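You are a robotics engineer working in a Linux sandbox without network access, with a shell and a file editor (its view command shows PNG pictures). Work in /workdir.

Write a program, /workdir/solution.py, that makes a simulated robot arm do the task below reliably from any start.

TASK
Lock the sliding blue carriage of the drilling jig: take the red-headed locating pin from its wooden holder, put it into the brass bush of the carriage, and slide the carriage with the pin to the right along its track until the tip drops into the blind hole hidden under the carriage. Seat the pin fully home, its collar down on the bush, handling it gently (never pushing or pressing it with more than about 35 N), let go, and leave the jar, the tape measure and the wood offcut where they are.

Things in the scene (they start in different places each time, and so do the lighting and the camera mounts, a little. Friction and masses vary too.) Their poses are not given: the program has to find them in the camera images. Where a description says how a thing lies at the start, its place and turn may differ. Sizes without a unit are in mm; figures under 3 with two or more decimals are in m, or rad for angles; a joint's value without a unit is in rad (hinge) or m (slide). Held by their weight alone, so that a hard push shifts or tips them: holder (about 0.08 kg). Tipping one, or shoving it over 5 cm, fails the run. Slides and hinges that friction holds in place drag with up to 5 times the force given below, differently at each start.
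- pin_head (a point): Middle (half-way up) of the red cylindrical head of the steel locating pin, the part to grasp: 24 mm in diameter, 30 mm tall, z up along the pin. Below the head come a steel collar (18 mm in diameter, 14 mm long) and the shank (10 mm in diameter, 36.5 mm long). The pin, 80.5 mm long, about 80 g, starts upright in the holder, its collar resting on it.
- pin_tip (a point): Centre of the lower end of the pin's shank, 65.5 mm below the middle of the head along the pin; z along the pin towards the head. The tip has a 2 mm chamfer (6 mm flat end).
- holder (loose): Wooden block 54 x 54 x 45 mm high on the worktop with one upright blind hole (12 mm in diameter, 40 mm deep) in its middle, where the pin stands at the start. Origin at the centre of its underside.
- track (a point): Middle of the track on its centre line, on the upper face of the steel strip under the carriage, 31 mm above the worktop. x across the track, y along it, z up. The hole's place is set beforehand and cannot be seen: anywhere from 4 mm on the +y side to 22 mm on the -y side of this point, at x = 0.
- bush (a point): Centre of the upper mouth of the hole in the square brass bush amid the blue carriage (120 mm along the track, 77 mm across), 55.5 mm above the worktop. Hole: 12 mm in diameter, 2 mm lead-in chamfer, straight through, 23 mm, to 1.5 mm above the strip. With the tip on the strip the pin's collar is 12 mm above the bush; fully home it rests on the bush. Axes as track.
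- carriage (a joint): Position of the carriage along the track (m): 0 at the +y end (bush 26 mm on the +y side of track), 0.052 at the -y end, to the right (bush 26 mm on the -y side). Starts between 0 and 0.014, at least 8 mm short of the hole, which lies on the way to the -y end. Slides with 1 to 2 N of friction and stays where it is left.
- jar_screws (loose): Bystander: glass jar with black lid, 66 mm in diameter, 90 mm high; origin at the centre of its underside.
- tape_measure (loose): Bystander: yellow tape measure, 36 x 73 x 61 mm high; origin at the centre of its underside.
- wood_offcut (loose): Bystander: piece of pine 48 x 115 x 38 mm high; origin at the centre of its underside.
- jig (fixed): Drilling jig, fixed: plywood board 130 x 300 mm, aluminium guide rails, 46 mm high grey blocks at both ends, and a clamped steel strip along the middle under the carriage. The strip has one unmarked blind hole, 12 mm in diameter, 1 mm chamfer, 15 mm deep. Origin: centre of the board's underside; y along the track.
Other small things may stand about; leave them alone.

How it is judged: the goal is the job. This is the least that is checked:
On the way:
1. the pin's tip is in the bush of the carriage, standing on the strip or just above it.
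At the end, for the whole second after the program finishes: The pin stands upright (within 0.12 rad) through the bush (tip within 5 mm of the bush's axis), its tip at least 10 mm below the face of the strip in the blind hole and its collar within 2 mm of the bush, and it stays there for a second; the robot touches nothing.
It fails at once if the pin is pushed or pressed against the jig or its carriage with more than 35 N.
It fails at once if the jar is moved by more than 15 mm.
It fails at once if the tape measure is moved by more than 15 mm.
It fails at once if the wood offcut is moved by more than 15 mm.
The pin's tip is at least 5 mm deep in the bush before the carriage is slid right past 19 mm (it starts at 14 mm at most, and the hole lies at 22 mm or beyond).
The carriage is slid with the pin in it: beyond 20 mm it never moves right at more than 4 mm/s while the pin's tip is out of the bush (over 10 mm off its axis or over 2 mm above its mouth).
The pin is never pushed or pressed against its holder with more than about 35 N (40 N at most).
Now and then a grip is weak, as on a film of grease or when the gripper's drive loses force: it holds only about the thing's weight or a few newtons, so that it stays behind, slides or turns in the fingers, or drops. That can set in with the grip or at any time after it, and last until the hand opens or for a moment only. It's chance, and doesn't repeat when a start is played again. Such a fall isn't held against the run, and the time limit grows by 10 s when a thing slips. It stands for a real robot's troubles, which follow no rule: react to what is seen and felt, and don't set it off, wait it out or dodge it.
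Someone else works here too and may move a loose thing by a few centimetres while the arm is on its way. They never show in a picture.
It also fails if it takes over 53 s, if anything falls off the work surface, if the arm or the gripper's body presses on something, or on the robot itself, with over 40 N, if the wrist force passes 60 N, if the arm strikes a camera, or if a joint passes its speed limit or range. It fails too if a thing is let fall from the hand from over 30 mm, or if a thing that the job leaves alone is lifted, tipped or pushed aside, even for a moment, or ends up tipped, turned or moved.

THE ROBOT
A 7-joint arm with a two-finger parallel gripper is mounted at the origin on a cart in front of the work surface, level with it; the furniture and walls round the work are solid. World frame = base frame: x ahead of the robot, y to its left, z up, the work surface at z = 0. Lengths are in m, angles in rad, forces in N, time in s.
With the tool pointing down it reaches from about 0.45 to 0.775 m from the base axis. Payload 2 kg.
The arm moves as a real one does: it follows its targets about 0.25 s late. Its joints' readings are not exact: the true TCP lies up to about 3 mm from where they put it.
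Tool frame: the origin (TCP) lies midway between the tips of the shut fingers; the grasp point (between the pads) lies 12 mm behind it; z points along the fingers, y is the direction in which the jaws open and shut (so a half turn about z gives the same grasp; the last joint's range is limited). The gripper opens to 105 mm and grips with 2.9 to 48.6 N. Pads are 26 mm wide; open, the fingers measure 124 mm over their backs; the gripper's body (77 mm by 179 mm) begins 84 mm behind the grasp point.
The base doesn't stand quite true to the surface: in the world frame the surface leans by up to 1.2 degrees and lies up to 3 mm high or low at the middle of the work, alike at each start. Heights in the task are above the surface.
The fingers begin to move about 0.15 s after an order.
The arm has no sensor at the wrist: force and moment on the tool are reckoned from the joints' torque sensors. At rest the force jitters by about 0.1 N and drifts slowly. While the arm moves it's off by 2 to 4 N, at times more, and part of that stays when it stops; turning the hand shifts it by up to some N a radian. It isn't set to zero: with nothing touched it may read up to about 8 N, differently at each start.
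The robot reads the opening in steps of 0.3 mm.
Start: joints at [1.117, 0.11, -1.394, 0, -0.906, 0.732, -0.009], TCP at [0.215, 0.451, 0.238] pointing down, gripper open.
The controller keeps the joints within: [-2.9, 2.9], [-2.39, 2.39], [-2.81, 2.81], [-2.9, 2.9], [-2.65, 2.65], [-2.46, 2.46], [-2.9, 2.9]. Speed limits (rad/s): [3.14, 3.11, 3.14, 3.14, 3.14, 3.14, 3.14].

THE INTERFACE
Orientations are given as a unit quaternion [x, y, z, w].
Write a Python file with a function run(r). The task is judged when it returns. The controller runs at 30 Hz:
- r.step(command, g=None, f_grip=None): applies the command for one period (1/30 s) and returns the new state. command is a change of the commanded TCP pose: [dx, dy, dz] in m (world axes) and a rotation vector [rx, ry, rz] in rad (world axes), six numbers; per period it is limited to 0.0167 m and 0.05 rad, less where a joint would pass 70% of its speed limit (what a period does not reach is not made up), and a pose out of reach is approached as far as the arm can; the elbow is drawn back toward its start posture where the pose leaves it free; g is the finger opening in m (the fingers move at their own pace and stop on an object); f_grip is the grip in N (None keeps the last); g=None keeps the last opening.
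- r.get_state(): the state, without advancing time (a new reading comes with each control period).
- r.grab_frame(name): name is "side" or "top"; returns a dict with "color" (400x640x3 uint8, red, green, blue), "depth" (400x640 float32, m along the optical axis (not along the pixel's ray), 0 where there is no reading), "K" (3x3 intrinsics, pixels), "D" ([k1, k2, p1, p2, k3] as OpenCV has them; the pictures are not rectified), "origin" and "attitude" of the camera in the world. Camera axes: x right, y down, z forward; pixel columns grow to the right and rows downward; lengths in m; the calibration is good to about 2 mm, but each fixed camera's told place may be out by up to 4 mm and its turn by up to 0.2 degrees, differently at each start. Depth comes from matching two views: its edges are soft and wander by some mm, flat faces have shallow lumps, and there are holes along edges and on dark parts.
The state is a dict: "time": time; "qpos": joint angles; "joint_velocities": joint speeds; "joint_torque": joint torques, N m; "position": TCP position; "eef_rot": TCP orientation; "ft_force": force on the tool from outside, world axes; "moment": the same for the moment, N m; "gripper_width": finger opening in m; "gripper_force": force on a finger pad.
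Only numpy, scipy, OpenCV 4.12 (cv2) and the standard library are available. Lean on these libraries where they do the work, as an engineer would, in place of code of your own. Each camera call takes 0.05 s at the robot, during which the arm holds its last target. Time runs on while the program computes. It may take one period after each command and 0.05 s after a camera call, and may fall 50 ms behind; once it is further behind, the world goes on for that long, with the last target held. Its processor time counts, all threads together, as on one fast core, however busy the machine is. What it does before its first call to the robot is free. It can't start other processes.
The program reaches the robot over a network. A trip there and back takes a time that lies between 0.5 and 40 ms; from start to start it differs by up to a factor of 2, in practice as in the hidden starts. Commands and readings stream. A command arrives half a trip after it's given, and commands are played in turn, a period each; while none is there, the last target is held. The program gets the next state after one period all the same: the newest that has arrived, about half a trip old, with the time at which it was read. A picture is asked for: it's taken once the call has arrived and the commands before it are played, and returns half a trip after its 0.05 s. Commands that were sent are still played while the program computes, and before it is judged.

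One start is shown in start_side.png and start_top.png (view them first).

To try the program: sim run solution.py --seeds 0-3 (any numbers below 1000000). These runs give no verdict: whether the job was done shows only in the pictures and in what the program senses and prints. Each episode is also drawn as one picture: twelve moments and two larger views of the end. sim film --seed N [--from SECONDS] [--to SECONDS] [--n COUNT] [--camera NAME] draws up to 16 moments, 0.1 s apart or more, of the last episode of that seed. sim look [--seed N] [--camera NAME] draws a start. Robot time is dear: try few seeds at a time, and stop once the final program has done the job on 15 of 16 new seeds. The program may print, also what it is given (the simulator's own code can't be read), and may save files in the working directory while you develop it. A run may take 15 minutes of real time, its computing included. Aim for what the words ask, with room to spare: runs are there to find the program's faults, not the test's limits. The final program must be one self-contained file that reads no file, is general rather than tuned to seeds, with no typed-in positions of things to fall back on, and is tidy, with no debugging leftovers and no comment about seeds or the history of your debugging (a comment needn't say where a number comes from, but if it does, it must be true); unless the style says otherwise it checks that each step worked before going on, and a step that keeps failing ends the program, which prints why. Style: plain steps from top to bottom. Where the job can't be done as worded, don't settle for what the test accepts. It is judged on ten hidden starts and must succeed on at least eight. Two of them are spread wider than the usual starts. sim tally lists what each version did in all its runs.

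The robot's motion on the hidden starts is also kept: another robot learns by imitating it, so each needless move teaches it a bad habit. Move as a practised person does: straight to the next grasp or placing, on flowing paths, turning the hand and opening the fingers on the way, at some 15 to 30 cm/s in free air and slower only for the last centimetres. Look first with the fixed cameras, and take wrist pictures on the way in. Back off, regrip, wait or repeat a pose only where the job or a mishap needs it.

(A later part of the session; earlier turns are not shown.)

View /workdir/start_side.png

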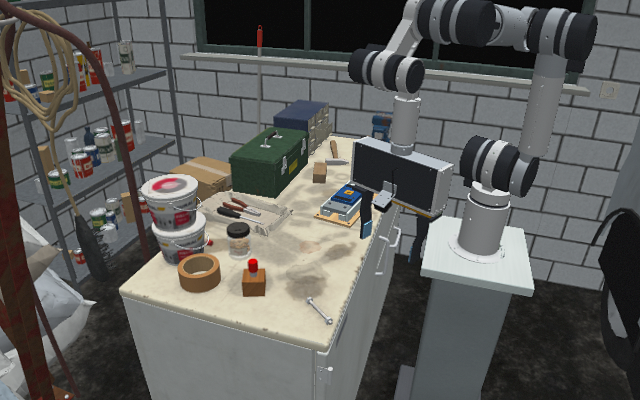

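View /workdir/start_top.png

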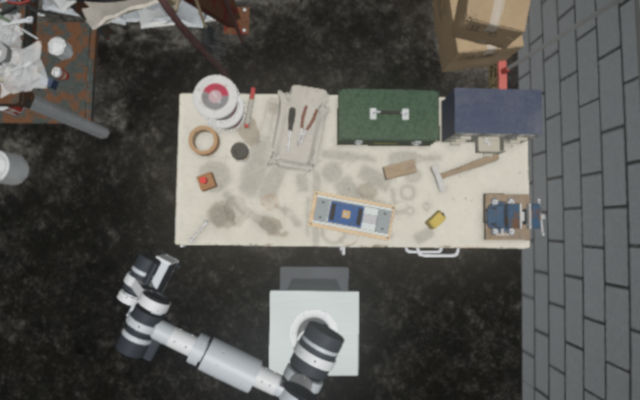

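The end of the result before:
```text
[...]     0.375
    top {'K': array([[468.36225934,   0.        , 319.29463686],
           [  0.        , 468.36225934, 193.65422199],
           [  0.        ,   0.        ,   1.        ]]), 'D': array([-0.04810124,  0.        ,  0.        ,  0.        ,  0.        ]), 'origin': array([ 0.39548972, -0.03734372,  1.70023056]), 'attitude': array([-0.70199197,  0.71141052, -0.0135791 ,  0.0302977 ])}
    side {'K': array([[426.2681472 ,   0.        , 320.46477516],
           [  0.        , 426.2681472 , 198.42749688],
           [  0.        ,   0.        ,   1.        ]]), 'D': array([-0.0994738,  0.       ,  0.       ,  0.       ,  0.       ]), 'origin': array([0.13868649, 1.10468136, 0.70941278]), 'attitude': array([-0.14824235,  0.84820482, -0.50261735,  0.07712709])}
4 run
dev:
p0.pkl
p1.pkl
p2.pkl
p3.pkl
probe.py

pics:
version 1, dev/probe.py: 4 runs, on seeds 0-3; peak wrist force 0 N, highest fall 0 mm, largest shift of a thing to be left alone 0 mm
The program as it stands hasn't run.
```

```bash
cd /workdir; cat > dev/v.py <<'E'
import pickle,numpy as np,cv2
from scipy.spatial.transform import Rotation as R
def load(k): return pickle.load(open(f'/workdir/dev/p{k}.pkl','rb'))
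def proj(f,P):
    Rm=R.from_quat(f['attitude']).as_matrix()
    pc=(np.atleast_2d(P)-f['origin'])@Rm
    return cv2.projectPoints(pc.astype(float),np.zeros(3),np.zeros(3),f['K'],f['D'])[0][:,0]
def cloud(f):
    u,v=np.meshgrid(np.arange(640.),np.arange(400.))
    n=cv2.undistortPoints(np.stack([u,v],-1).reshape(-1,1,2),f['K'],f['D']).reshape(400,640,2)
    ray=np.dstack([n,np.ones((400,640))])@R.from_quat(f['attitude']).as_matrix().T
    return f['origin']+ray*f['depth'][...,None]
E
cat > dev/a.py <<'E'
from v import *
rows=[];rows2=[]
for k in range(4):
    s,fr=load(k)
    t=fr[0][1];sd=fr[1][1]
    rows.append(cv2.resize(t['color'][110:260,170:470],None,fx=3,fy=3,interpolation=cv2.INTER_CUBIC))
    rows2.append(cv2.resize(sd['color'][170:320,170:470],None,fx=3,fy=3,interpolation=cv2.INTER_CUBIC))
    print(np.std(fr[0][1]['color'].astype(float)-fr[2][1]['color']), np.std(fr[1][1]['color'].astype(float)-fr[3][1]['color']))
    for a,b in((0,2),(1,3)):
        d=(fr[a][1]['depth']-fr[b][1]['depth'])[150:260,200:400]; print(np.percentile(np.abs(d),[50,90]))
cv2.imwrite('a.png',np.hstack([np.vstack(rows),np.vstack(rows2)])[...,::-1])
E
cd dev; python3 a.py
```

View /workdir/dev/a.png

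```text
0.7298248792159977 1.2764925115006815
[0.00494152 0.0151355 ]
[0.00425038 0.03474222]
0.7235122323193213 1.2465149789933603
[0.00482213 0.01449736]
[0.00387061 0.02083508]
0.709103744465915 1.2867890247618048
[0.00475776 0.01430899]
[0.00419527 0.02453843]
0.7168517573777693 1.267502011223175
[0.00467747 0.01358556]
[0.00376952 0.02620763]
```

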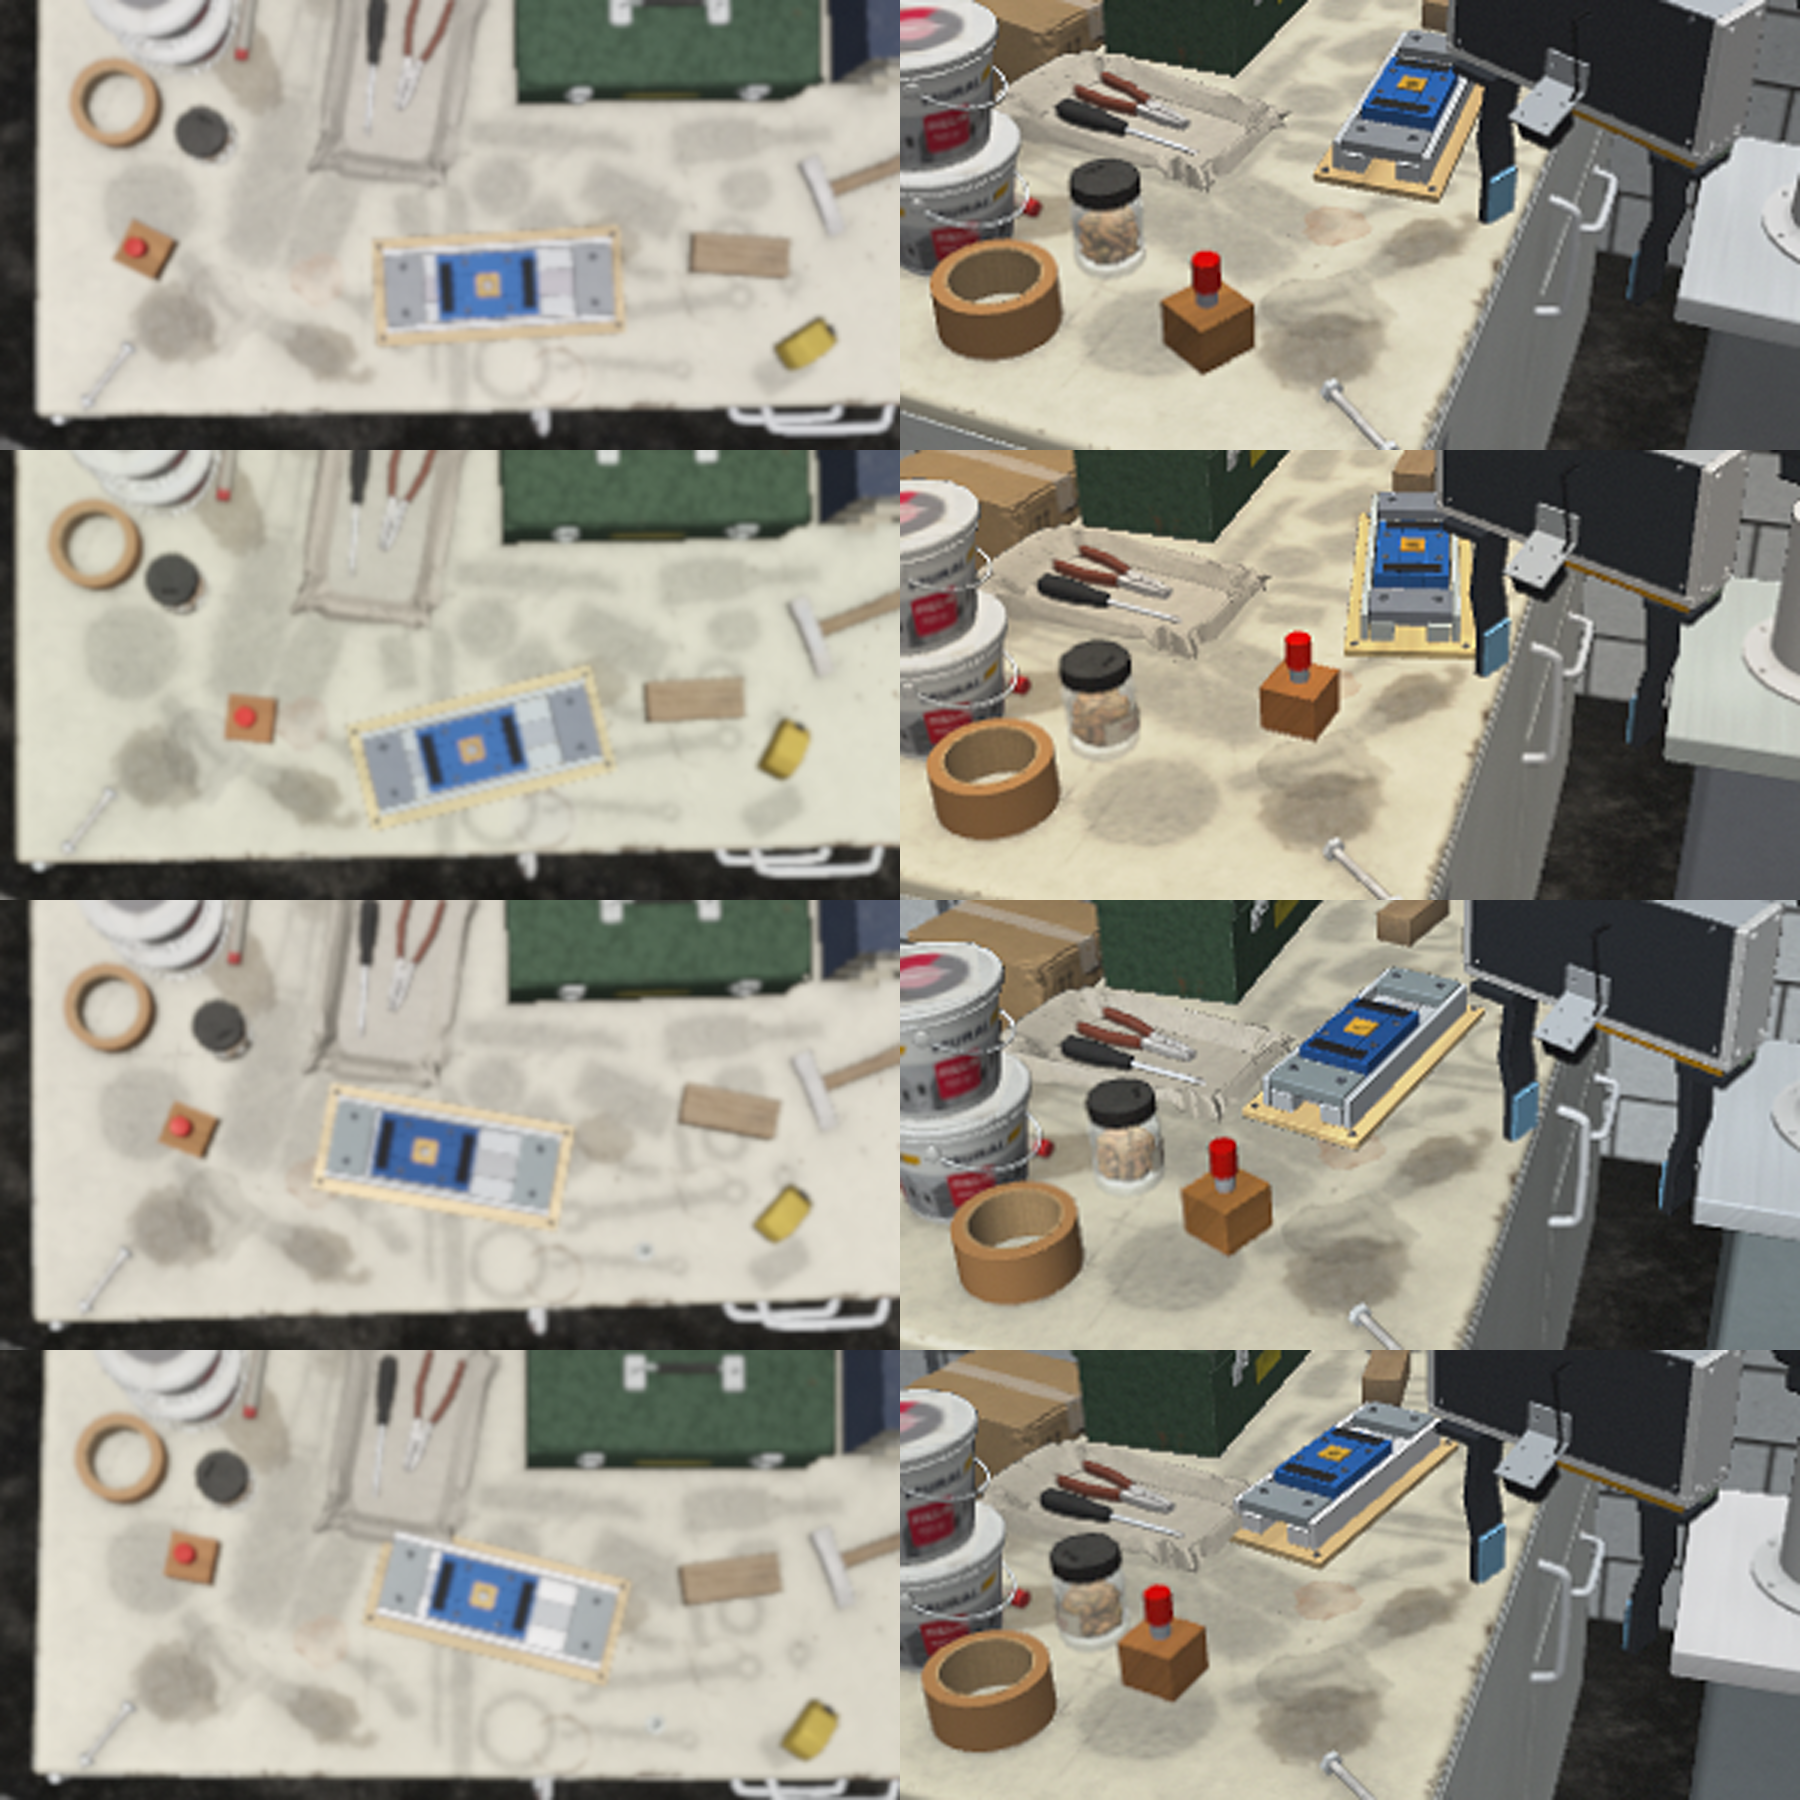

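```bash
cd /workdir/dev; cat > a.py <<'E'
from v import *
from scipy import ndimage as N
rows=[]
for k in range(4):
    s,fr=load(k)
    row=[]
    for i in (0,1):
        f=fr[i][1]; c=f['color'].astype(int); C=cloud(f)
        ok=(f['depth']>0)&(C[...,0]>.33)&(C[...,0]<.68)&(C[...,1]>-.6)&(C[...,1]<.5)&(abs(C[...,2])<.02)
        P=C[ok]
        for it in range(5):
            A=np.c_[P[:,0]-.5,P[:,1],np.ones(len(P))]; w=np.linalg.lstsq(A,P[:,2],rcond=None)[0]; e=P[:,2]-A@w; P=P[abs(e)<2.5*e.std()]
        print(k,i,w.round(4),e.std().round(4),len(P))
        box=(C[...,0]>.3)&(C[...,0]<.68)&(abs(C[...,1])<.5)&(C[...,2]>0.02)&(C[...,2]<.12)
        for m in ((c[...,0]>2*c[...,1])&(c[...,0]>100)&box,(c[...,2]>1.6*c[...,0])&(c[...,2]>100)&box):
            l,n=N.label(m); j=np.argmax(np.bincount(l.ravel())[1:])+1
            v,u=map(int,N.center_of_mass(l==j))
            print('   ',u,v,np.median(C[l==j],0).round(4))
            row.append(cv2.resize(f['color'][v-22:v+23,u-22:u+23],None,fx=10,fy=10,interpolation=cv2.INTER_NEAREST))
    rows.append(np.hstack(row))
cv2.imwrite('a.png',np.vstack(rows)[...,::-1])
E
python3 a.py
```

View /workdir/dev/a.png

```text
0 0 [0.0048 0.0169 0.0048] 0.0058 22944
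    214 191 [0.507  0.3634 0.0835]
    332 204 [ 0.4605 -0.045   0.0511]
0 1 [0.0036 0.0119 0.011 ] 0.0027 12818
    271 260 [0.507  0.3732 0.0863]
    339 199 [ 0.4574 -0.0297  0.0593]
1 0 [-0.0001  0.0233  0.0025] 0.0054 23243
    251 198 [0.4731 0.2274 0.0807]
    326 209 [ 0.4323 -0.0309  0.0562]
1 1 [-0.0021  0.0171  0.0017] 0.0032 14858
    301 237 [0.4769 0.2198 0.0722]
    339 205 [ 0.4294 -0.0157  0.0516]
2 0 [0.0077 0.0223 0.0017] 0.0059 22568
    230 185 [0.5395 0.3106 0.0796]
    311 193 [0.5032 0.0299 0.052 ]
2 1 [ 0.0151  0.0224 -0.    ] 0.0032 14077
    277 256 [0.5377 0.3178 0.0762]
    321 215 [0.5034 0.0557 0.0493]
3 0 [0.0083 0.0194 0.0043] 0.0054 23602
    231 177 [0.5715 0.3182 0.0796]
    330 191 [ 0.5242 -0.0239  0.0523]
3 1 [-0.0013  0.0219  0.0019] 0.0029 13369
    255 254 [0.5632 0.3254 0.0794]
    312 207 [0.5205 0.002  0.0504]
```

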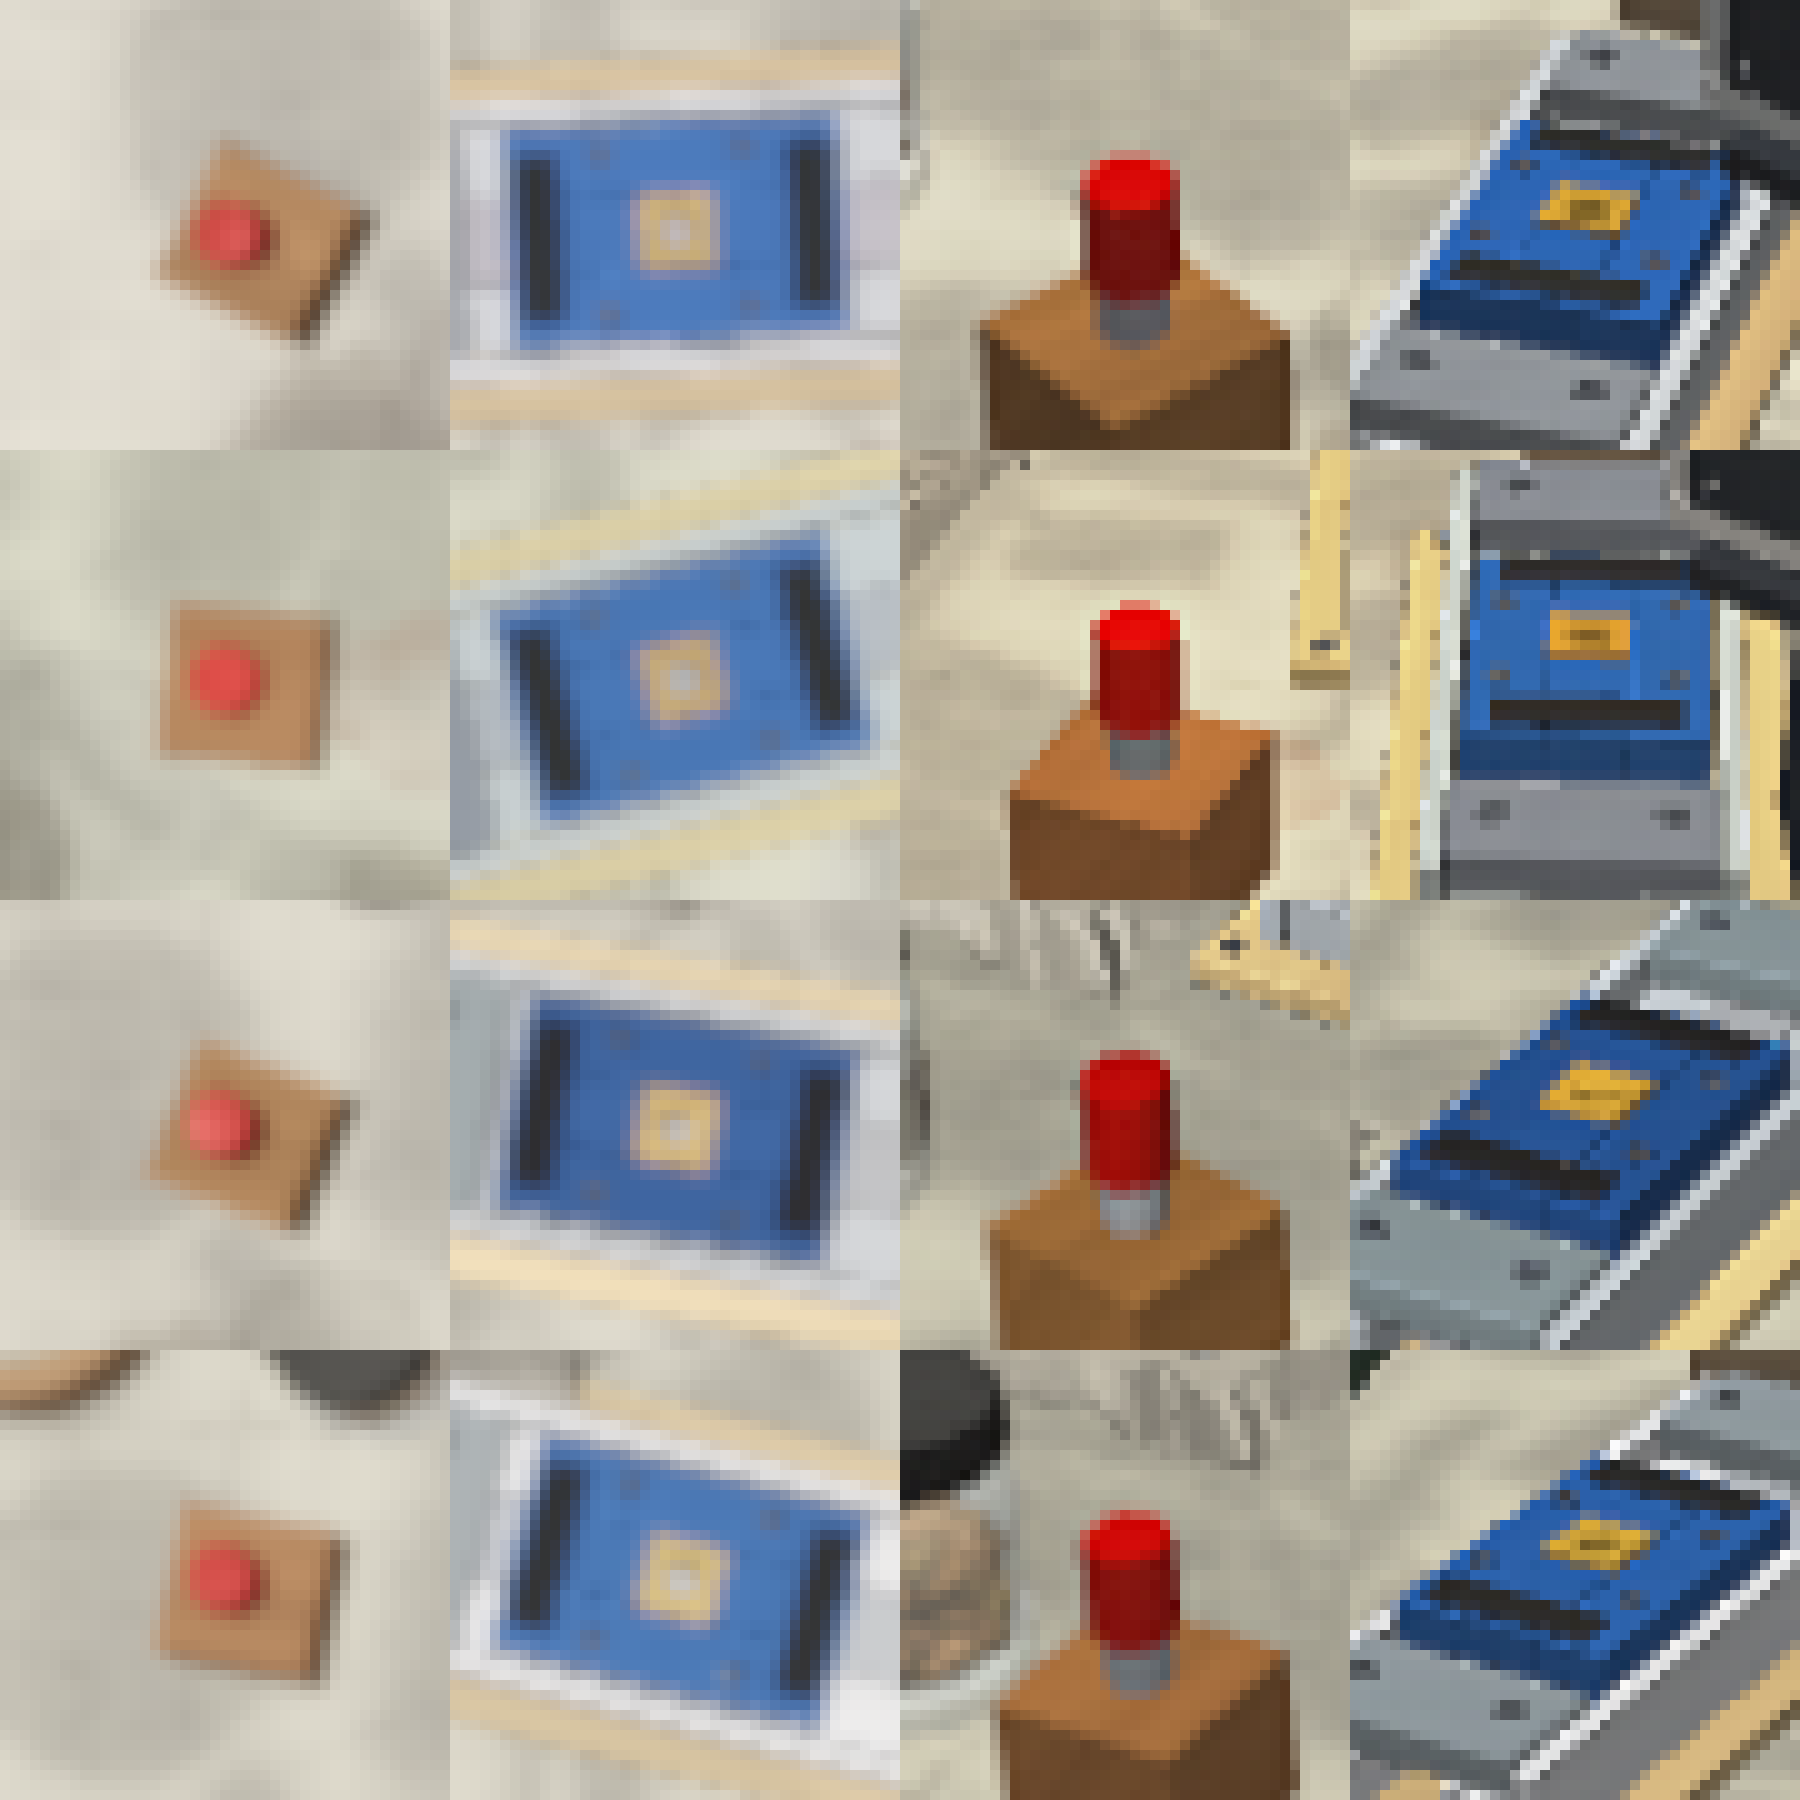

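```bash
cd /workdir/dev; cat > exp1.py <<'E'
import numpy as np, pickle, cv2
from scipy.spatial.transform import Rotation as R
def rays(f,uv):
    n=cv2.undistortPoints(np.asarray(uv,float).reshape(-1,1,2),f['K'],f['D'])[:,0]
    return np.c_[n,np.ones(len(n))]@R.from_quat(f['attitude']).as_matrix().T
def proj(f,P):
    pc=(np.atleast_2d(P)-f['origin'])@R.from_quat(f['attitude']).as_matrix()
    return cv2.projectPoints(pc,np.zeros(3),np.zeros(3),f['K'],f['D'])[0][0,0]
def surf(p): return .003+.004*(p[0]-.5)+.02*p[1]
def hit(f,uv,h):
    d=rays(f,uv)[0]; p=np.zeros(3)
    for i in range(4): p=f['origin']+d*(surf(p)+h-f['origin'][2])/d[2]
    return p
def cen(f,P,fn,rad):
    uv=proj(f,P); c=f['color'].astype(float)
    for i in range(3):
        u,v=np.round(uv).astype(int); w=fn(c[v-rad:v+rad+1,u-rad:u+rad+1]); m=cv2.moments(w)
        uv=np.array([u-rad+m['m10']/m['m00'],v-rad+m['m01']/m['m00']])
    return uv
red=lambda c:np.clip((c[...,0]-2*c[...,1]+c[...,2]-30)/60,0,1)
brass=lambda c:np.clip((c[...,0]-c[...,2]+40)/100,0,1)
def run(r):
    log=[];fr=[]
    s=r.get_state(); cmd=s['position'].copy(); rot=R.from_quat(s['eef_rot'])
    def step(p,q=None,g=None,f=None,tag=''):
        nonlocal cmd,rot,s
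        q=rot if q is None else q
        s=r.step(np.r_[p-cmd,(q*rot.inv()).as_rotvec()],g,f); cmd=p.copy(); rot=q
        log.append((tag,cmd.copy(),s))
    def move(p,T,q=None,g=None,tag=''):
        p0=cmd.copy();q0=rot; w=((q or rot)*q0.inv()).as_rotvec() if q is not None else np.zeros(3); n=int(T*30)
        for i in range(1,n+1):
            t=i/n; a=t**3*(10-15*t+6*t*t); step(p0+(p-p0)*a,R.from_rotvec(w*a)*q0,g,tag=tag)
    def wait(T,tag='w',**k):
        for i in range(int(T*30)): step(cmd,tag=tag,**k)
    def snap(tag):
        for n in('side','top'): fr.append((tag,n,r.grab_frame(n),r.get_state()))
    snap('start'); side,top=fr[0][2],fr[1][2]
    c=top['color'].astype(float)
    m=np.zeros((400,640),bool); m[160:240,190:400]=1
    v,u=np.nonzero((red(c)>.9)&m); P=hit(top,[np.median(u),np.median(v)],.078)
    Pt=hit(top,cen(top,P,red,7),.078); Ps=hit(side,cen(side,P,red,14),.074)
    v,u=np.nonzero((c[...,2]>1.4*c[...,0])&(c[...,2]>100)&m); B=hit(top,[u.mean(),v.mean()],.0555)
    ev,V=np.linalg.eigh(np.cov(np.array([hit(top,x,.0555)[:2] for x in zip(u,v)]).T)); tr=np.r_[V[:,1]*-np.sign(V[1,1]),0]; tr[2]=.02*tr[1]
    Bt=hit(top,cen(top,B,brass,6),.0555); Bs=hit(side,cen(side,B,brass,6),.0555)
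    print(Pt,Ps,Bt,Bs,tr)
    P=(Pt+Ps)/2; P[2]=surf(P)+.074
    d=Bt-side['origin']; y=np.array([-d[1],d[0],0]); z=-np.array([-.004,-.02,1]); z/=np.linalg.norm(z); y-=z*(y@z); y/=np.linalg.norm(y); y=-y
    q=R.from_matrix(np.c_[np.cross(y,z),y,z]); up=-z
    move(P+up*.04,2,q,.06,'app'); wait(.6); snap('pre')
    move(P-up*.012,1,tag='down'); wait(.6); snap('at')
    wait(1.2,'close',g=0.,f=45); snap('grip')
    Pg=hit(side,cen(side,P,red,14),.074); f=fr[-2][2]; dP=hit(f,cen(f,P,red,14),.074)-Pg; print('moved',dP)
    move(cmd+up*.07,1,tag='lift'); wait(.5); snap('lift')
    goal=Bt+(P-Pt)-y*(dP@y)+up*(.0535+.012); goal[2]=surf(goal)+.0555+.0535+.012
    move(goal,2,tag='carry'); wait(1); snap('over')
    f0=s['ft_force']; z0=cmd[2]
    while cmd[2]>z0-.042 and np.linalg.norm(s['ft_force']-f0)<9: step(cmd-up*.008/30,tag='ins')
    wait(1); snap('in')
    move(cmd+up*.004,.5,tag='up'); wait(.5)
    for i in range(30):
        if np.linalg.norm(s['ft_force']-f0)>18: break
        step(cmd+tr*.008/30,tag='slide')
    wait(1); snap('slid')
    pickle.dump((log,fr),open('/workdir/dev/e1.pkl','wb'))
E
cd ..; sim run dev/exp1.py --seeds 0; ls pics
cat > dev/pl.py <<'E'
import pickle,numpy as np,cv2,sys
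log,fr=pickle.load(open('/workdir/dev/e1.pkl','rb'))
np.set_printoptions(precision=2,suppress=True,linewidth=200)
for i,(t,c,s) in enumerate(log):
    if i%4==0: print(f"{s['time']:.2f} {t:6}",c*1e3,(s['position']-c)*1e3,s['ft_force'],s['moment'],round(s['gripper_width']*1e3,1),round(s['gripper_force'],1))
ims=[cv2.resize(f['color'][140:300,200:400],None,fx=3,fy=3,interpolation=cv2.INTER_NEAREST) for t,n,f,s in fr[2:] if n=='side' and t!='in']
tops=[cv2.resize(f['color'][120:280,190:390],None,fx=3,fy=3) for t,n,f,s in fr if n=='top' and t in('pre','lift','over')]
cv2.imwrite('/workdir/dev/a.png',np.vstack([np.hstack(ims[:3]),np.hstack(ims[3:6]),np.hstack(tops)])[...,::-1])
E
python3 dev/pl.py; python3 -c "import matplotlib"
```

View /workdir/dev/a.png

```text
seed 0: ran (18.41 s, 0.06 s of it while the program computed)
  peaks (forces smoothed over 0.04 s; joint_speed as a share of its limit): {'wrist_N': 16.22, 'joint_speed': 0.4}
  printed:
    [0.57046607 0.31723623 0.08762659] [0.56185789 0.32581199 0.08376357] [ 0.52508202 -0.02629123  0.0580745 ] [ 0.52238935 -0.02521794  0.05808514] [-0.25044257 -0.96813146 -0.01936263]
    moved [3.11520585e-03 2.14706843e-03 5.54027272e-05]
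seed 0 drawn, picture: /workdir/pics/film_5_0.png
1 run
film_5_0.png
0.16 app    [215.01 451.13 237.87] [-0.02  0.    0.  ] [ 1.5   1.28 -2.07] [ 0.27 -0.19  0.08] 105.1 0.0
0.29 app    [216.78 450.48 237.3 ] [-1.78  0.65  0.57] [ 1.77  0.9  -2.08] [ 0.25 -0.21  0.09] 105.1 0.0
0.42 app    [224.33 447.67 234.84] [-9.35  3.44  3.02] [ 1.63  0.96 -1.95] [ 0.21 -0.22  0.08] 89.1 0.0
0.56 app    [240.09 441.81 229.71] [-22.52   8.06   8.15] [ 0.08  1.45 -2.76] [0.31 0.02 0.06] 66.5 0.0
0.69 app    [264.74 432.65 221.69] [-36.94  14.29  15.51] [-0.97  2.45 -2.73] [0.48 0.21 0.07] 60.4 0.0
0.82 app    [297.54 420.47 211.02] [-52.51  20.55  22.59] [ 0.01  2.1  -1.46] [ 0.4  -0.01  0.1 ] 60.1 0.0
0.96 app    [336.66 405.93 198.3 ] [-66.38  26.22  27.33] [-0.37  2.45 -3.17] [0.51 0.09 0.1 ] 60.1 0.0
1.09 app    [379.53 390.   184.35] [-76.79  29.85  29.88] [-1.12  1.75 -2.09] [0.29 0.28 0.04] 60.1 0.0
1.23 app    [423.18 373.79 170.15] [-83.53  29.85  28.8 ] [-1.33  0.4  -2.74] [ 0.12  0.35 -0.01] 60.1 0.0
1.36 app    [464.54 358.42 156.69] [-82.78  29.75  28.94] [-2.65  2.89 -2.69] [0.46 0.54 0.07] 60.1 0.0
1.49 app    [500.78 344.96 144.91] [-76.8   28.04  27.23] [-1.96  1.6  -2.71] [0.27 0.48 0.06] 60.1 0.0
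1.62 app    [529.67 334.22 135.51] [-64.86  24.74  23.74] [-2.35  2.49 -2.17] [0.41 0.56 0.08] 60.1 0.0
1.76 app    [549.88 326.71 128.93] [-50.54  18.76  18.88] [-3.45  1.84 -4.16] [0.33 0.81 0.11] 60.1 0.0
1.89 app    [561.36 322.45 125.2 ] [-34.48  12.15  13.38] [-2.86  1.6  -2.72] [0.25 0.71 0.09] 60.1 0.0
2.02 app    [565.6  320.88 123.82] [-19.32   5.98   8.21] [-3.82  1.95 -4.11] [0.31 0.88 0.11] 60.1 0.0
2.16 w      [566.   320.72 123.69] [-8.46  1.72  4.54] [-4.13  1.45 -3.9 ] [0.23 0.87 0.1 ] 60.1 0.0
2.29 w      [566.   320.72 123.69] [-3.11  0.71  2.65] [-6.45  1.81 -2.38] [0.24 1.2  0.12] 60.1 0.0
2.42 w      [566.   320.72 123.69] [-1.2   0.52  1.61] [-5.68  0.68 -3.37] [0.07 1.14 0.06] 60.1 0.0
2.56 w      [566.   320.72 123.69] [-0.45  0.45  1.12] [-4.84  0.41 -3.04] [0.02 0.99 0.05] 60.1 0.0
2.69 w      [566.   320.72 123.69] [-0.13  0.34  0.86] [-4.56  0.41 -3.21] [0.   0.94 0.05] 60.1 0.0
2.96 down   [566.   320.73 123.24] [0.08 0.23 1.09] [-4.34  0.43 -3.16] [0.   0.88 0.04] 60.1 0.0
3.09 down   [566.02 320.81 119.18] [0.14 0.16 5.06] [-4.03  0.63 -3.24] [0.02 0.84 0.06] 60.1 0.0
3.23 down   [566.06 321.   110.09] [ 0.34  0.1  13.47] [-4.   -0.24 -2.36] [-0.05  0.83  0.04] 60.1 0.0
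3.36 down   [566.11 321.24  97.69] [ 2.19  0.87 22.7 ] [-5.61 -0.51 -1.84] [-0.12  1.08  0.  ] 60.1 0.0
3.49 down   [566.16 321.49  85.3 ] [ 1.32  0.16 24.42] [-6.48  1.85 -1.63] [0.27 1.19 0.13] 60.1 0.0
3.62 down   [566.19 321.67  76.21] [ 0.58 -0.45 20.81] [-4.64 -1.09 -3.66] [-0.22  0.96 -0.03] 60.1 0.0
3.76 down   [566.21 321.76  72.14] [ 0.37 -0.66 13.69] [-4.69  0.97 -2.86] [0.14 0.92 0.09] 60.1 0.0
3.89 w      [566.21 321.76  71.7 ] [ 0.32 -0.73  6.37] [-4.56  0.22 -2.24] [-0.01  0.87  0.05] 60.1 0.0
4.03 w      [566.21 321.76  71.7 ] [ 0.47 -0.66  2.74] [-5.34  1.98 -1.9 ] [0.31 0.99 0.14] 60.1 0.0
4.16 w      [566.21 321.76  71.7 ] [ 0.66 -0.55  1.54] [-4.93  1.59 -1.8 ] [0.3  0.93 0.13] 60.1 0.0
4.29 w      [566.21 321.76  71.7 ] [ 0.72 -0.51  1.11] [-4.51  1.66 -2.27] [0.24 0.83 0.11] 60.1 0.0
4.42 w      [566.21 321.76  71.7 ] [ 0.49 -0.17  0.84] [-5.04  1.2  -3.13] [0.16 1.01 0.08] 60.1 0.0
4.69 close  [566.21 321.76  71.7 ] [ 0.55 -0.14  0.68] [-5.18  0.96 -2.84] [0.13 0.99 0.09] 60.1 0.0
4.83 close  [566.21 321.76  71.7 ] [ 0.55 -0.12  0.66] [-5.27  0.96 -2.96] [0.13 1.01 0.08] 54.0 0.0
4.96 close  [566.21 321.76  71.7 ] [ 0.57 -0.12  0.62] [-5.23  1.01 -3.05] [0.12 1.05 0.09] 32.7 0.0
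5.09 close  [566.21 321.76  71.7 ] [ 0.69 -0.08  0.64] [-5.01  0.73 -2.24] [0.09 0.98 0.08] 23.1 44.9
5.22 close  [566.21 321.76  71.7 ] [ 0.67 -0.08  0.63] [-5.2   0.69 -2.3 ] [0.05 1.   0.08] 23.1 44.9
5.36 close  [566.21 321.76  71.7 ] [0.35 0.47 0.62] [-4.83  0.64 -2.15] [0.05 0.92 0.07] 23.1 44.9
5.49 close  [566.21 321.76  71.7 ] [0.24 0.68 0.63] [-4.45  0.11 -2.04] [-0.03  0.9   0.05] 23.1 44.9
5.62 close  [566.21 321.76  71.7 ] [0.25 0.69 0.64] [-4.65  0.32 -2.13] [-0.04  0.88  0.07] 23.1 44.9
5.76 close  [566.21 321.76  71.7 ] [0.24 0.7  0.64] [-4.52  0.11 -2.29] [-0.03  0.88  0.03] 23.1 44.9
6.03 lift   [566.21 321.75  72.3 ] [0.33 0.77 0.04] [-4.72  0.15 -1.91] [-0.02  0.96  0.05] 23.1 44.9
6.16 lift   [566.19 321.64  77.77] [ 0.32  0.85 -5.45] [-3.76  0.69 -1.46] [0.09 0.73 0.05] 23.1 44.9
6.29 lift   [566.14 321.4   90.01] [ -0.14   0.84 -17.72] [-2.86  0.85  0.95] [0.19 0.51 0.05] 23.1 44.9
6.42 lift   [566.07 321.06 106.69] [ -3.37  -0.58 -31.91] [-5.53  0.46 -4.07] [0.09 0.94 0.07] 23.1 44.9
6.56 lift   [566.   320.73 123.37] [ -1.99   0.51 -33.81] [-6.01  0.12 -4.79] [0.05 1.14 0.07] 23.1 44.9
6.69 lift   [565.95 320.49 135.61] [ -0.49   1.59 -27.38] [-3.68  1.53 -4.41] [0.22 0.86 0.1 ] 23.1 44.9
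6.83 lift   [565.93 320.38 141.08] [  0.01   1.99 -17.13] [-4.45  0.92 -4.05] [0.12 0.96 0.06] 23.1 44.9
6.96 w      [565.93 320.36 141.68] [-0.11  1.97 -7.24] [-5.69  0.01 -3.19] [-0.04  1.08  0.03] 23.1 44.9
7.09 w      [565.93 320.36 141.68] [-0.44  1.79 -2.39] [-5.72  1.13 -3.94] [0.13 1.09 0.09] 23.1 44.9
7.22 w      [565.93 320.36 141.68] [-0.52  1.22 -0.77] [-4.54  1.58 -3.88] [0.26 0.91 0.13] 23.1 44.9
7.36 w      [565.93 320.36 141.68] [-0.55  1.17 -0.09] [-4.25  0.84 -4.46] [0.12 0.89 0.08] 23.1 44.9
7.62 carry  [565.91 320.24 141.68] [-0.52  1.27  0.43] [-3.44  1.11 -4.83] [0.13 0.73 0.08] 23.1 44.9
7.76 carry  [565.51 317.41 141.53] [0.27 3.44 0.71] [-3.02  1.68 -4.8 ] [0.23 0.68 0.09] 23.1 44.9
7.89 carry  [564.2  308.12 141.04] [ 2.41 11.73  2.29] [-3.25  1.47 -4.19] [0.2  0.71 0.08] 23.1 44.9
8.03 carry  [561.69 290.46 140.11] [ 5.03 25.01  4.96] [-4.27  1.72 -3.18] [0.26 0.85 0.1 ] 23.1 44.9
8.16 carry  [557.96 264.13 138.73] [ 6.48 39.72  4.13] [-3.97  1.07 -4.08] [0.12 0.82 0.05] 23.1 44.9
8.29 carry  [553.15 230.15 136.95] [ 8.4  54.3   4.14] [-4.97  0.55 -2.45] [0.02 0.93 0.05] 23.1 44.9
8.43 carry  [547.54 190.54 134.87] [10.7  66.97  5.11] [-4.33  0.86 -3.08] [0.12 0.85 0.04] 23.1 44.9
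8.56 carry  [541.5  147.94 132.63] [12.47 75.61  5.84] [-5.42  1.83 -2.71] [0.28 1.04 0.12] 23.1 44.9
8.69 carry  [535.46 105.34 130.39] [13.37 79.02  6.24] [-4.83  0.94 -3.33] [0.11 0.91 0.08] 23.1 44.9
8.82 carry  [529.85  65.73 128.31] [13.32 76.93  6.26] [-4.64  1.38 -4.51] [0.2  0.94 0.11] 23.1 44.9
8.96 carry  [525.04  31.75 126.53] [12.23 69.53  5.91] [-5.27 -0.82 -3.52] [-0.11  1.03  0.01] 23.1 44.9
9.09 carry  [521.31   5.42 125.15] [10.25 57.7   5.22] [-4.84  1.14 -3.56] [0.23 0.91 0.1 ] 23.1 44.9
9.22 carry  [518.8  -12.24 124.22] [ 7.61 42.83  4.32] [-6.32  0.13 -2.69] [0.08 1.13 0.09] 23.1 44.9
9.36 carry  [517.49 -21.53 123.73] [ 4.8  26.96  3.36] [-2.67  1.88 -4.54] [0.31 0.61 0.12] 23.1 44.9
9.49 carry  [517.09 -24.36 123.58] [ 2.56 12.97  2.31] [-3.67  0.26 -4.69] [0.06 0.76 0.06] 23.1 44.9
9.62 w      [517.07 -24.48 123.58] [1.05 4.72 1.28] [-4.62  0.49 -3.13] [0.05 0.92 0.05] 23.1 44.9
9.76 w      [517.07 -24.48 123.58] [0.46 1.9  0.83] [-4.63 -1.   -3.53] [-0.17  0.91 -0.01] 23.1 44.9
9.89 w      [517.07 -24.48 123.58] [0.24 1.01 0.66] [-4.82 -0.99 -2.48] [-0.18  0.83 -0.02] 23.1 44.9
10.03 w      [517.07 -24.48 123.58] [0.12 0.63 0.6 ] [-5.06 -1.01 -2.74] [-0.22  0.94 -0.01] 23.1 44.9
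10.16 w      [517.07 -24.48 123.58] [0.06 0.44 0.59] [-4.43 -0.29 -1.99] [-0.09  0.81  0.01] 23.1 44.9
10.29 w      [517.07 -24.48 123.58] [0.03 0.31 0.59] [-4.39 -0.85 -2.35] [-0.14  0.8  -0.01] 23.1 44.9
10.43 w      [517.07 -24.48 123.58] [-0.01  0.27  0.57] [-4.24 -0.66 -2.15] [-0.14  0.79  0.01] 23.1 44.9
10.56 w      [517.07 -24.48 123.58] [-0.01  0.25  0.57] [-4.66 -0.35 -2.1 ] [-0.1   0.81 -0.01] 23.1 44.9
10.82 ins    [517.07 -24.46 122.51] [-0.05  0.21  1.62] [-4.47 -0.44 -2.06] [-0.11  0.81  0.  ] 23.1 44.9
10.95 ins    [517.08 -24.44 121.45] [-0.37  0.22  2.42] [-4.31 -0.02 -2.72] [-0.05  0.82  0.02] 23.1 44.9
11.08 ins    [517.08 -24.42 120.38] [-0.58  0.2   2.94] [-4.39 -0.33 -3.56] [-0.05  0.88  0.03] 23.1 44.9
11.22 ins    [517.09 -24.4  119.31] [-0.81  0.21  3.42] [-5.33 -0.14 -4.36] [-0.09  1.01  0.  ] 23.1 44.9
11.35 ins    [517.09 -24.38 118.25] [-0.08  0.15  3.98] [-6.14  0.28 -4.36] [0.   1.2  0.06] 23.1 44.9
11.48 ins    [517.09 -24.36 117.18] [0.33 0.07 4.52] [-5.75  0.2  -4.63] [-0.01  1.15  0.06] 23.1 44.9
11.62 ins    [517.1  -24.33 116.11] [0.38 0.05 4.04] [-5.45  0.89 -3.45] [0.13 1.02 0.08] 23.1 44.9
11.75 ins    [517.1  -24.31 115.05] [0.15 0.04 3.18] [-4.27 -0.05 -3.39] [-0.01  0.86  0.02] 23.1 44.9
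11.88 ins    [517.11 -24.29 113.98] [0.1  0.01 2.83] [-3.66  0.19 -3.81] [0.01 0.74 0.03] 23.1 44.9
12.02 ins    [517.11 -24.27 112.91] [ 0.11 -0.02  2.71] [-3.47 -0.29 -4.41] [-0.1   0.77  0.01] 23.1 44.9
12.15 ins    [517.12 -24.25 111.85] [ 0.1  -0.03  2.66] [-3.12  0.24 -3.89] [-0.01  0.68  0.03] 23.1 44.9
12.28 ins    [517.12 -24.23 110.78] [ 0.12 -0.08  2.66] [-4.7   0.89 -3.76] [0.11 0.95 0.07] 23.1 44.9
12.42 ins    [517.12 -24.21 109.71] [ 0.1  -0.1   2.64] [-5.6   1.09 -3.65] [0.17 1.05 0.09] 23.1 44.9
12.55 ins    [517.13 -24.19 108.65] [ 0.16 -0.13  2.74] [-4.15  1.16 -0.85] [0.18 0.84 0.07] 23.1 44.9
12.68 ins    [517.13 -24.16 107.58] [ 0.3  -0.19  3.31] [-5.06  1.01  2.8 ] [0.15 1.06 0.09] 23.1 44.9
12.82 w      [517.14 -24.15 106.78] [ 0.46 -0.22  3.66] [-5.32  1.52  7.5 ] [0.24 1.19 0.12] 23.1 45.0
12.95 w      [517.14 -24.15 106.78] [ 0.57 -0.21  3.35] [-6.22  0.56 11.41] [0.06 1.4  0.07] 23.1 45.0
13.08 w      [517.14 -24.15 106.78] [ 0.63 -0.22  3.23] [-6.11  0.59 13.33] [0.08 1.42 0.09] 23.1 45.0
13.22 w      [517.14 -24.15 106.78] [ 0.65 -0.23  3.16] [-6.38  0.45 13.65] [0.06 1.48 0.09] 23.1 45.0
13.35 w      [517.14 -24.15 106.78] [ 0.65 -0.25  3.13] [-6.6   0.29 13.91] [0.02 1.52 0.07] 23.1 45.0
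13.48 w      [517.14 -24.15 106.78] [ 0.66 -0.25  3.13] [-6.84  0.51 13.85] [0.02 1.57 0.09] 23.1 45.0
13.62 w      [517.14 -24.15 106.78] [ 0.65 -0.24  3.12] [-6.72  0.41 14.03] [0.03 1.57 0.09] 23.1 45.0
13.75 w      [517.14 -24.15 106.78] [ 0.65 -0.25  3.12] [-6.96  0.3  14.01] [0.03 1.57 0.08] 23.1 45.0
14.02 up     [517.14 -24.15 107.01] [ 0.65 -0.24  2.88] [-6.82  0.37 14.21] [0.04 1.58 0.09] 23.1 45.0
14.15 up     [517.13 -24.18 108.53] [ 0.67 -0.21  1.37] [-6.96  0.56 14.11] [0.05 1.59 0.07] 23.1 45.0
14.28 up     [517.12 -24.22 110.29] [ 0.66 -0.17 -0.42] [-7.03  0.44 14.05] [0.02 1.59 0.07] 23.1 45.0
14.42 up     [517.12 -24.23 110.78] [ 0.68 -0.15 -0.89] [-6.87  0.64 14.28] [0.02 1.58 0.08] 23.1 45.0
14.55 w      [517.12 -24.23 110.78] [ 0.68 -0.16 -0.89] [-7.04  0.37 14.19] [0.02 1.6  0.08] 23.1 45.0
14.68 w      [517.12 -24.23 110.78] [ 0.68 -0.16 -0.89] [-7.03  0.44 14.  ] [0.02 1.61 0.07] 23.1 45.0
14.82 w      [517.12 -24.23 110.78] [ 0.67 -0.17 -0.89] [-6.97  0.27 13.99] [0.01 1.6  0.07] 23.1 45.0
14.95 slide  [517.05 -24.49 110.78] [ 0.73  0.1  -0.89] [-6.99  0.33 13.92] [0.02 1.59 0.08] 23.1 45.0
15.08 slide  [516.79 -25.52 110.76] [ 1.    1.14 -0.87] [-7.08  0.52 14.12] [0.04 1.6  0.08] 23.1 45.0
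15.22 slide  [516.52 -26.55 110.73] [ 1.26  2.16 -0.85] [-6.94  0.15 14.21] [-0.    1.59  0.07] 23.1 45.0
15.35 slide  [516.25 -27.58 110.71] [ 1.56  3.05 -0.81] [-6.72  0.59 13.78] [0.17 1.55 0.05] 23.1 45.0
15.48 slide  [515.98 -28.62 110.69] [ 1.82  3.63 -0.8 ] [-7.45  1.8  13.53] [0.44 1.61 0.06] 23.1 45.0
15.62 slide  [515.72 -29.65 110.67] [ 2.12  4.16 -0.77] [-5.52  2.41 13.37] [0.72 1.27 0.04] 23.1 44.9
15.75 slide  [515.45 -30.68 110.65] [ 2.4   4.65 -0.74] [-4.33  4.11 12.58] [1.12 1.02 0.06] 23.1 44.9
15.88 slide  [515.18 -31.72 110.63] [ 2.59  4.92 -0.74] [-5.89  5.08 12.43] [1.29 1.33 0.1 ] 23.1 44.9
16.02 w      [515.12 -31.97 110.63] [ 2.57  4.18 -0.74] [-6.74  5.9  12.11] [1.43 1.52 0.14] 23.1 44.9
16.15 w      [515.12 -31.97 110.63] [ 2.62  3.36 -0.77] [-4.83  5.25  7.34] [1.27 0.98 0.12] 23.1 44.9
16.28 w      [515.12 -31.97 110.63] [ 2.72  2.96 -0.77] [-3.08  4.89  5.82] [1.11 0.44 0.11] 23.1 44.9
16.42 w      [515.12 -31.97 110.63] [ 2.69  2.81 -0.79] [-3.16  4.41  6.  ] [1.09 0.48 0.1 ] 23.1 44.9
16.55 w      [515.12 -31.97 110.63] [ 2.69  2.8  -0.78] [-3.03  4.96  5.97] [1.1  0.44 0.1 ] 23.1 44.9
16.68 w      [515.12 -31.97 110.63] [ 2.67  2.78 -0.8 ] [-3.11  4.86  5.67] [1.13 0.45 0.1 ] 23.1 44.9
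16.82 w      [515.12 -31.97 110.63] [ 2.69  2.76 -0.78] [-2.9   4.83  5.68] [1.1  0.44 0.11] 23.1 44.9
Traceback (most recent call last):
  File "<string>", line 1, in <module>
    import matplotlib
ModuleNotFoundError: No module named 'matplotlib'
```

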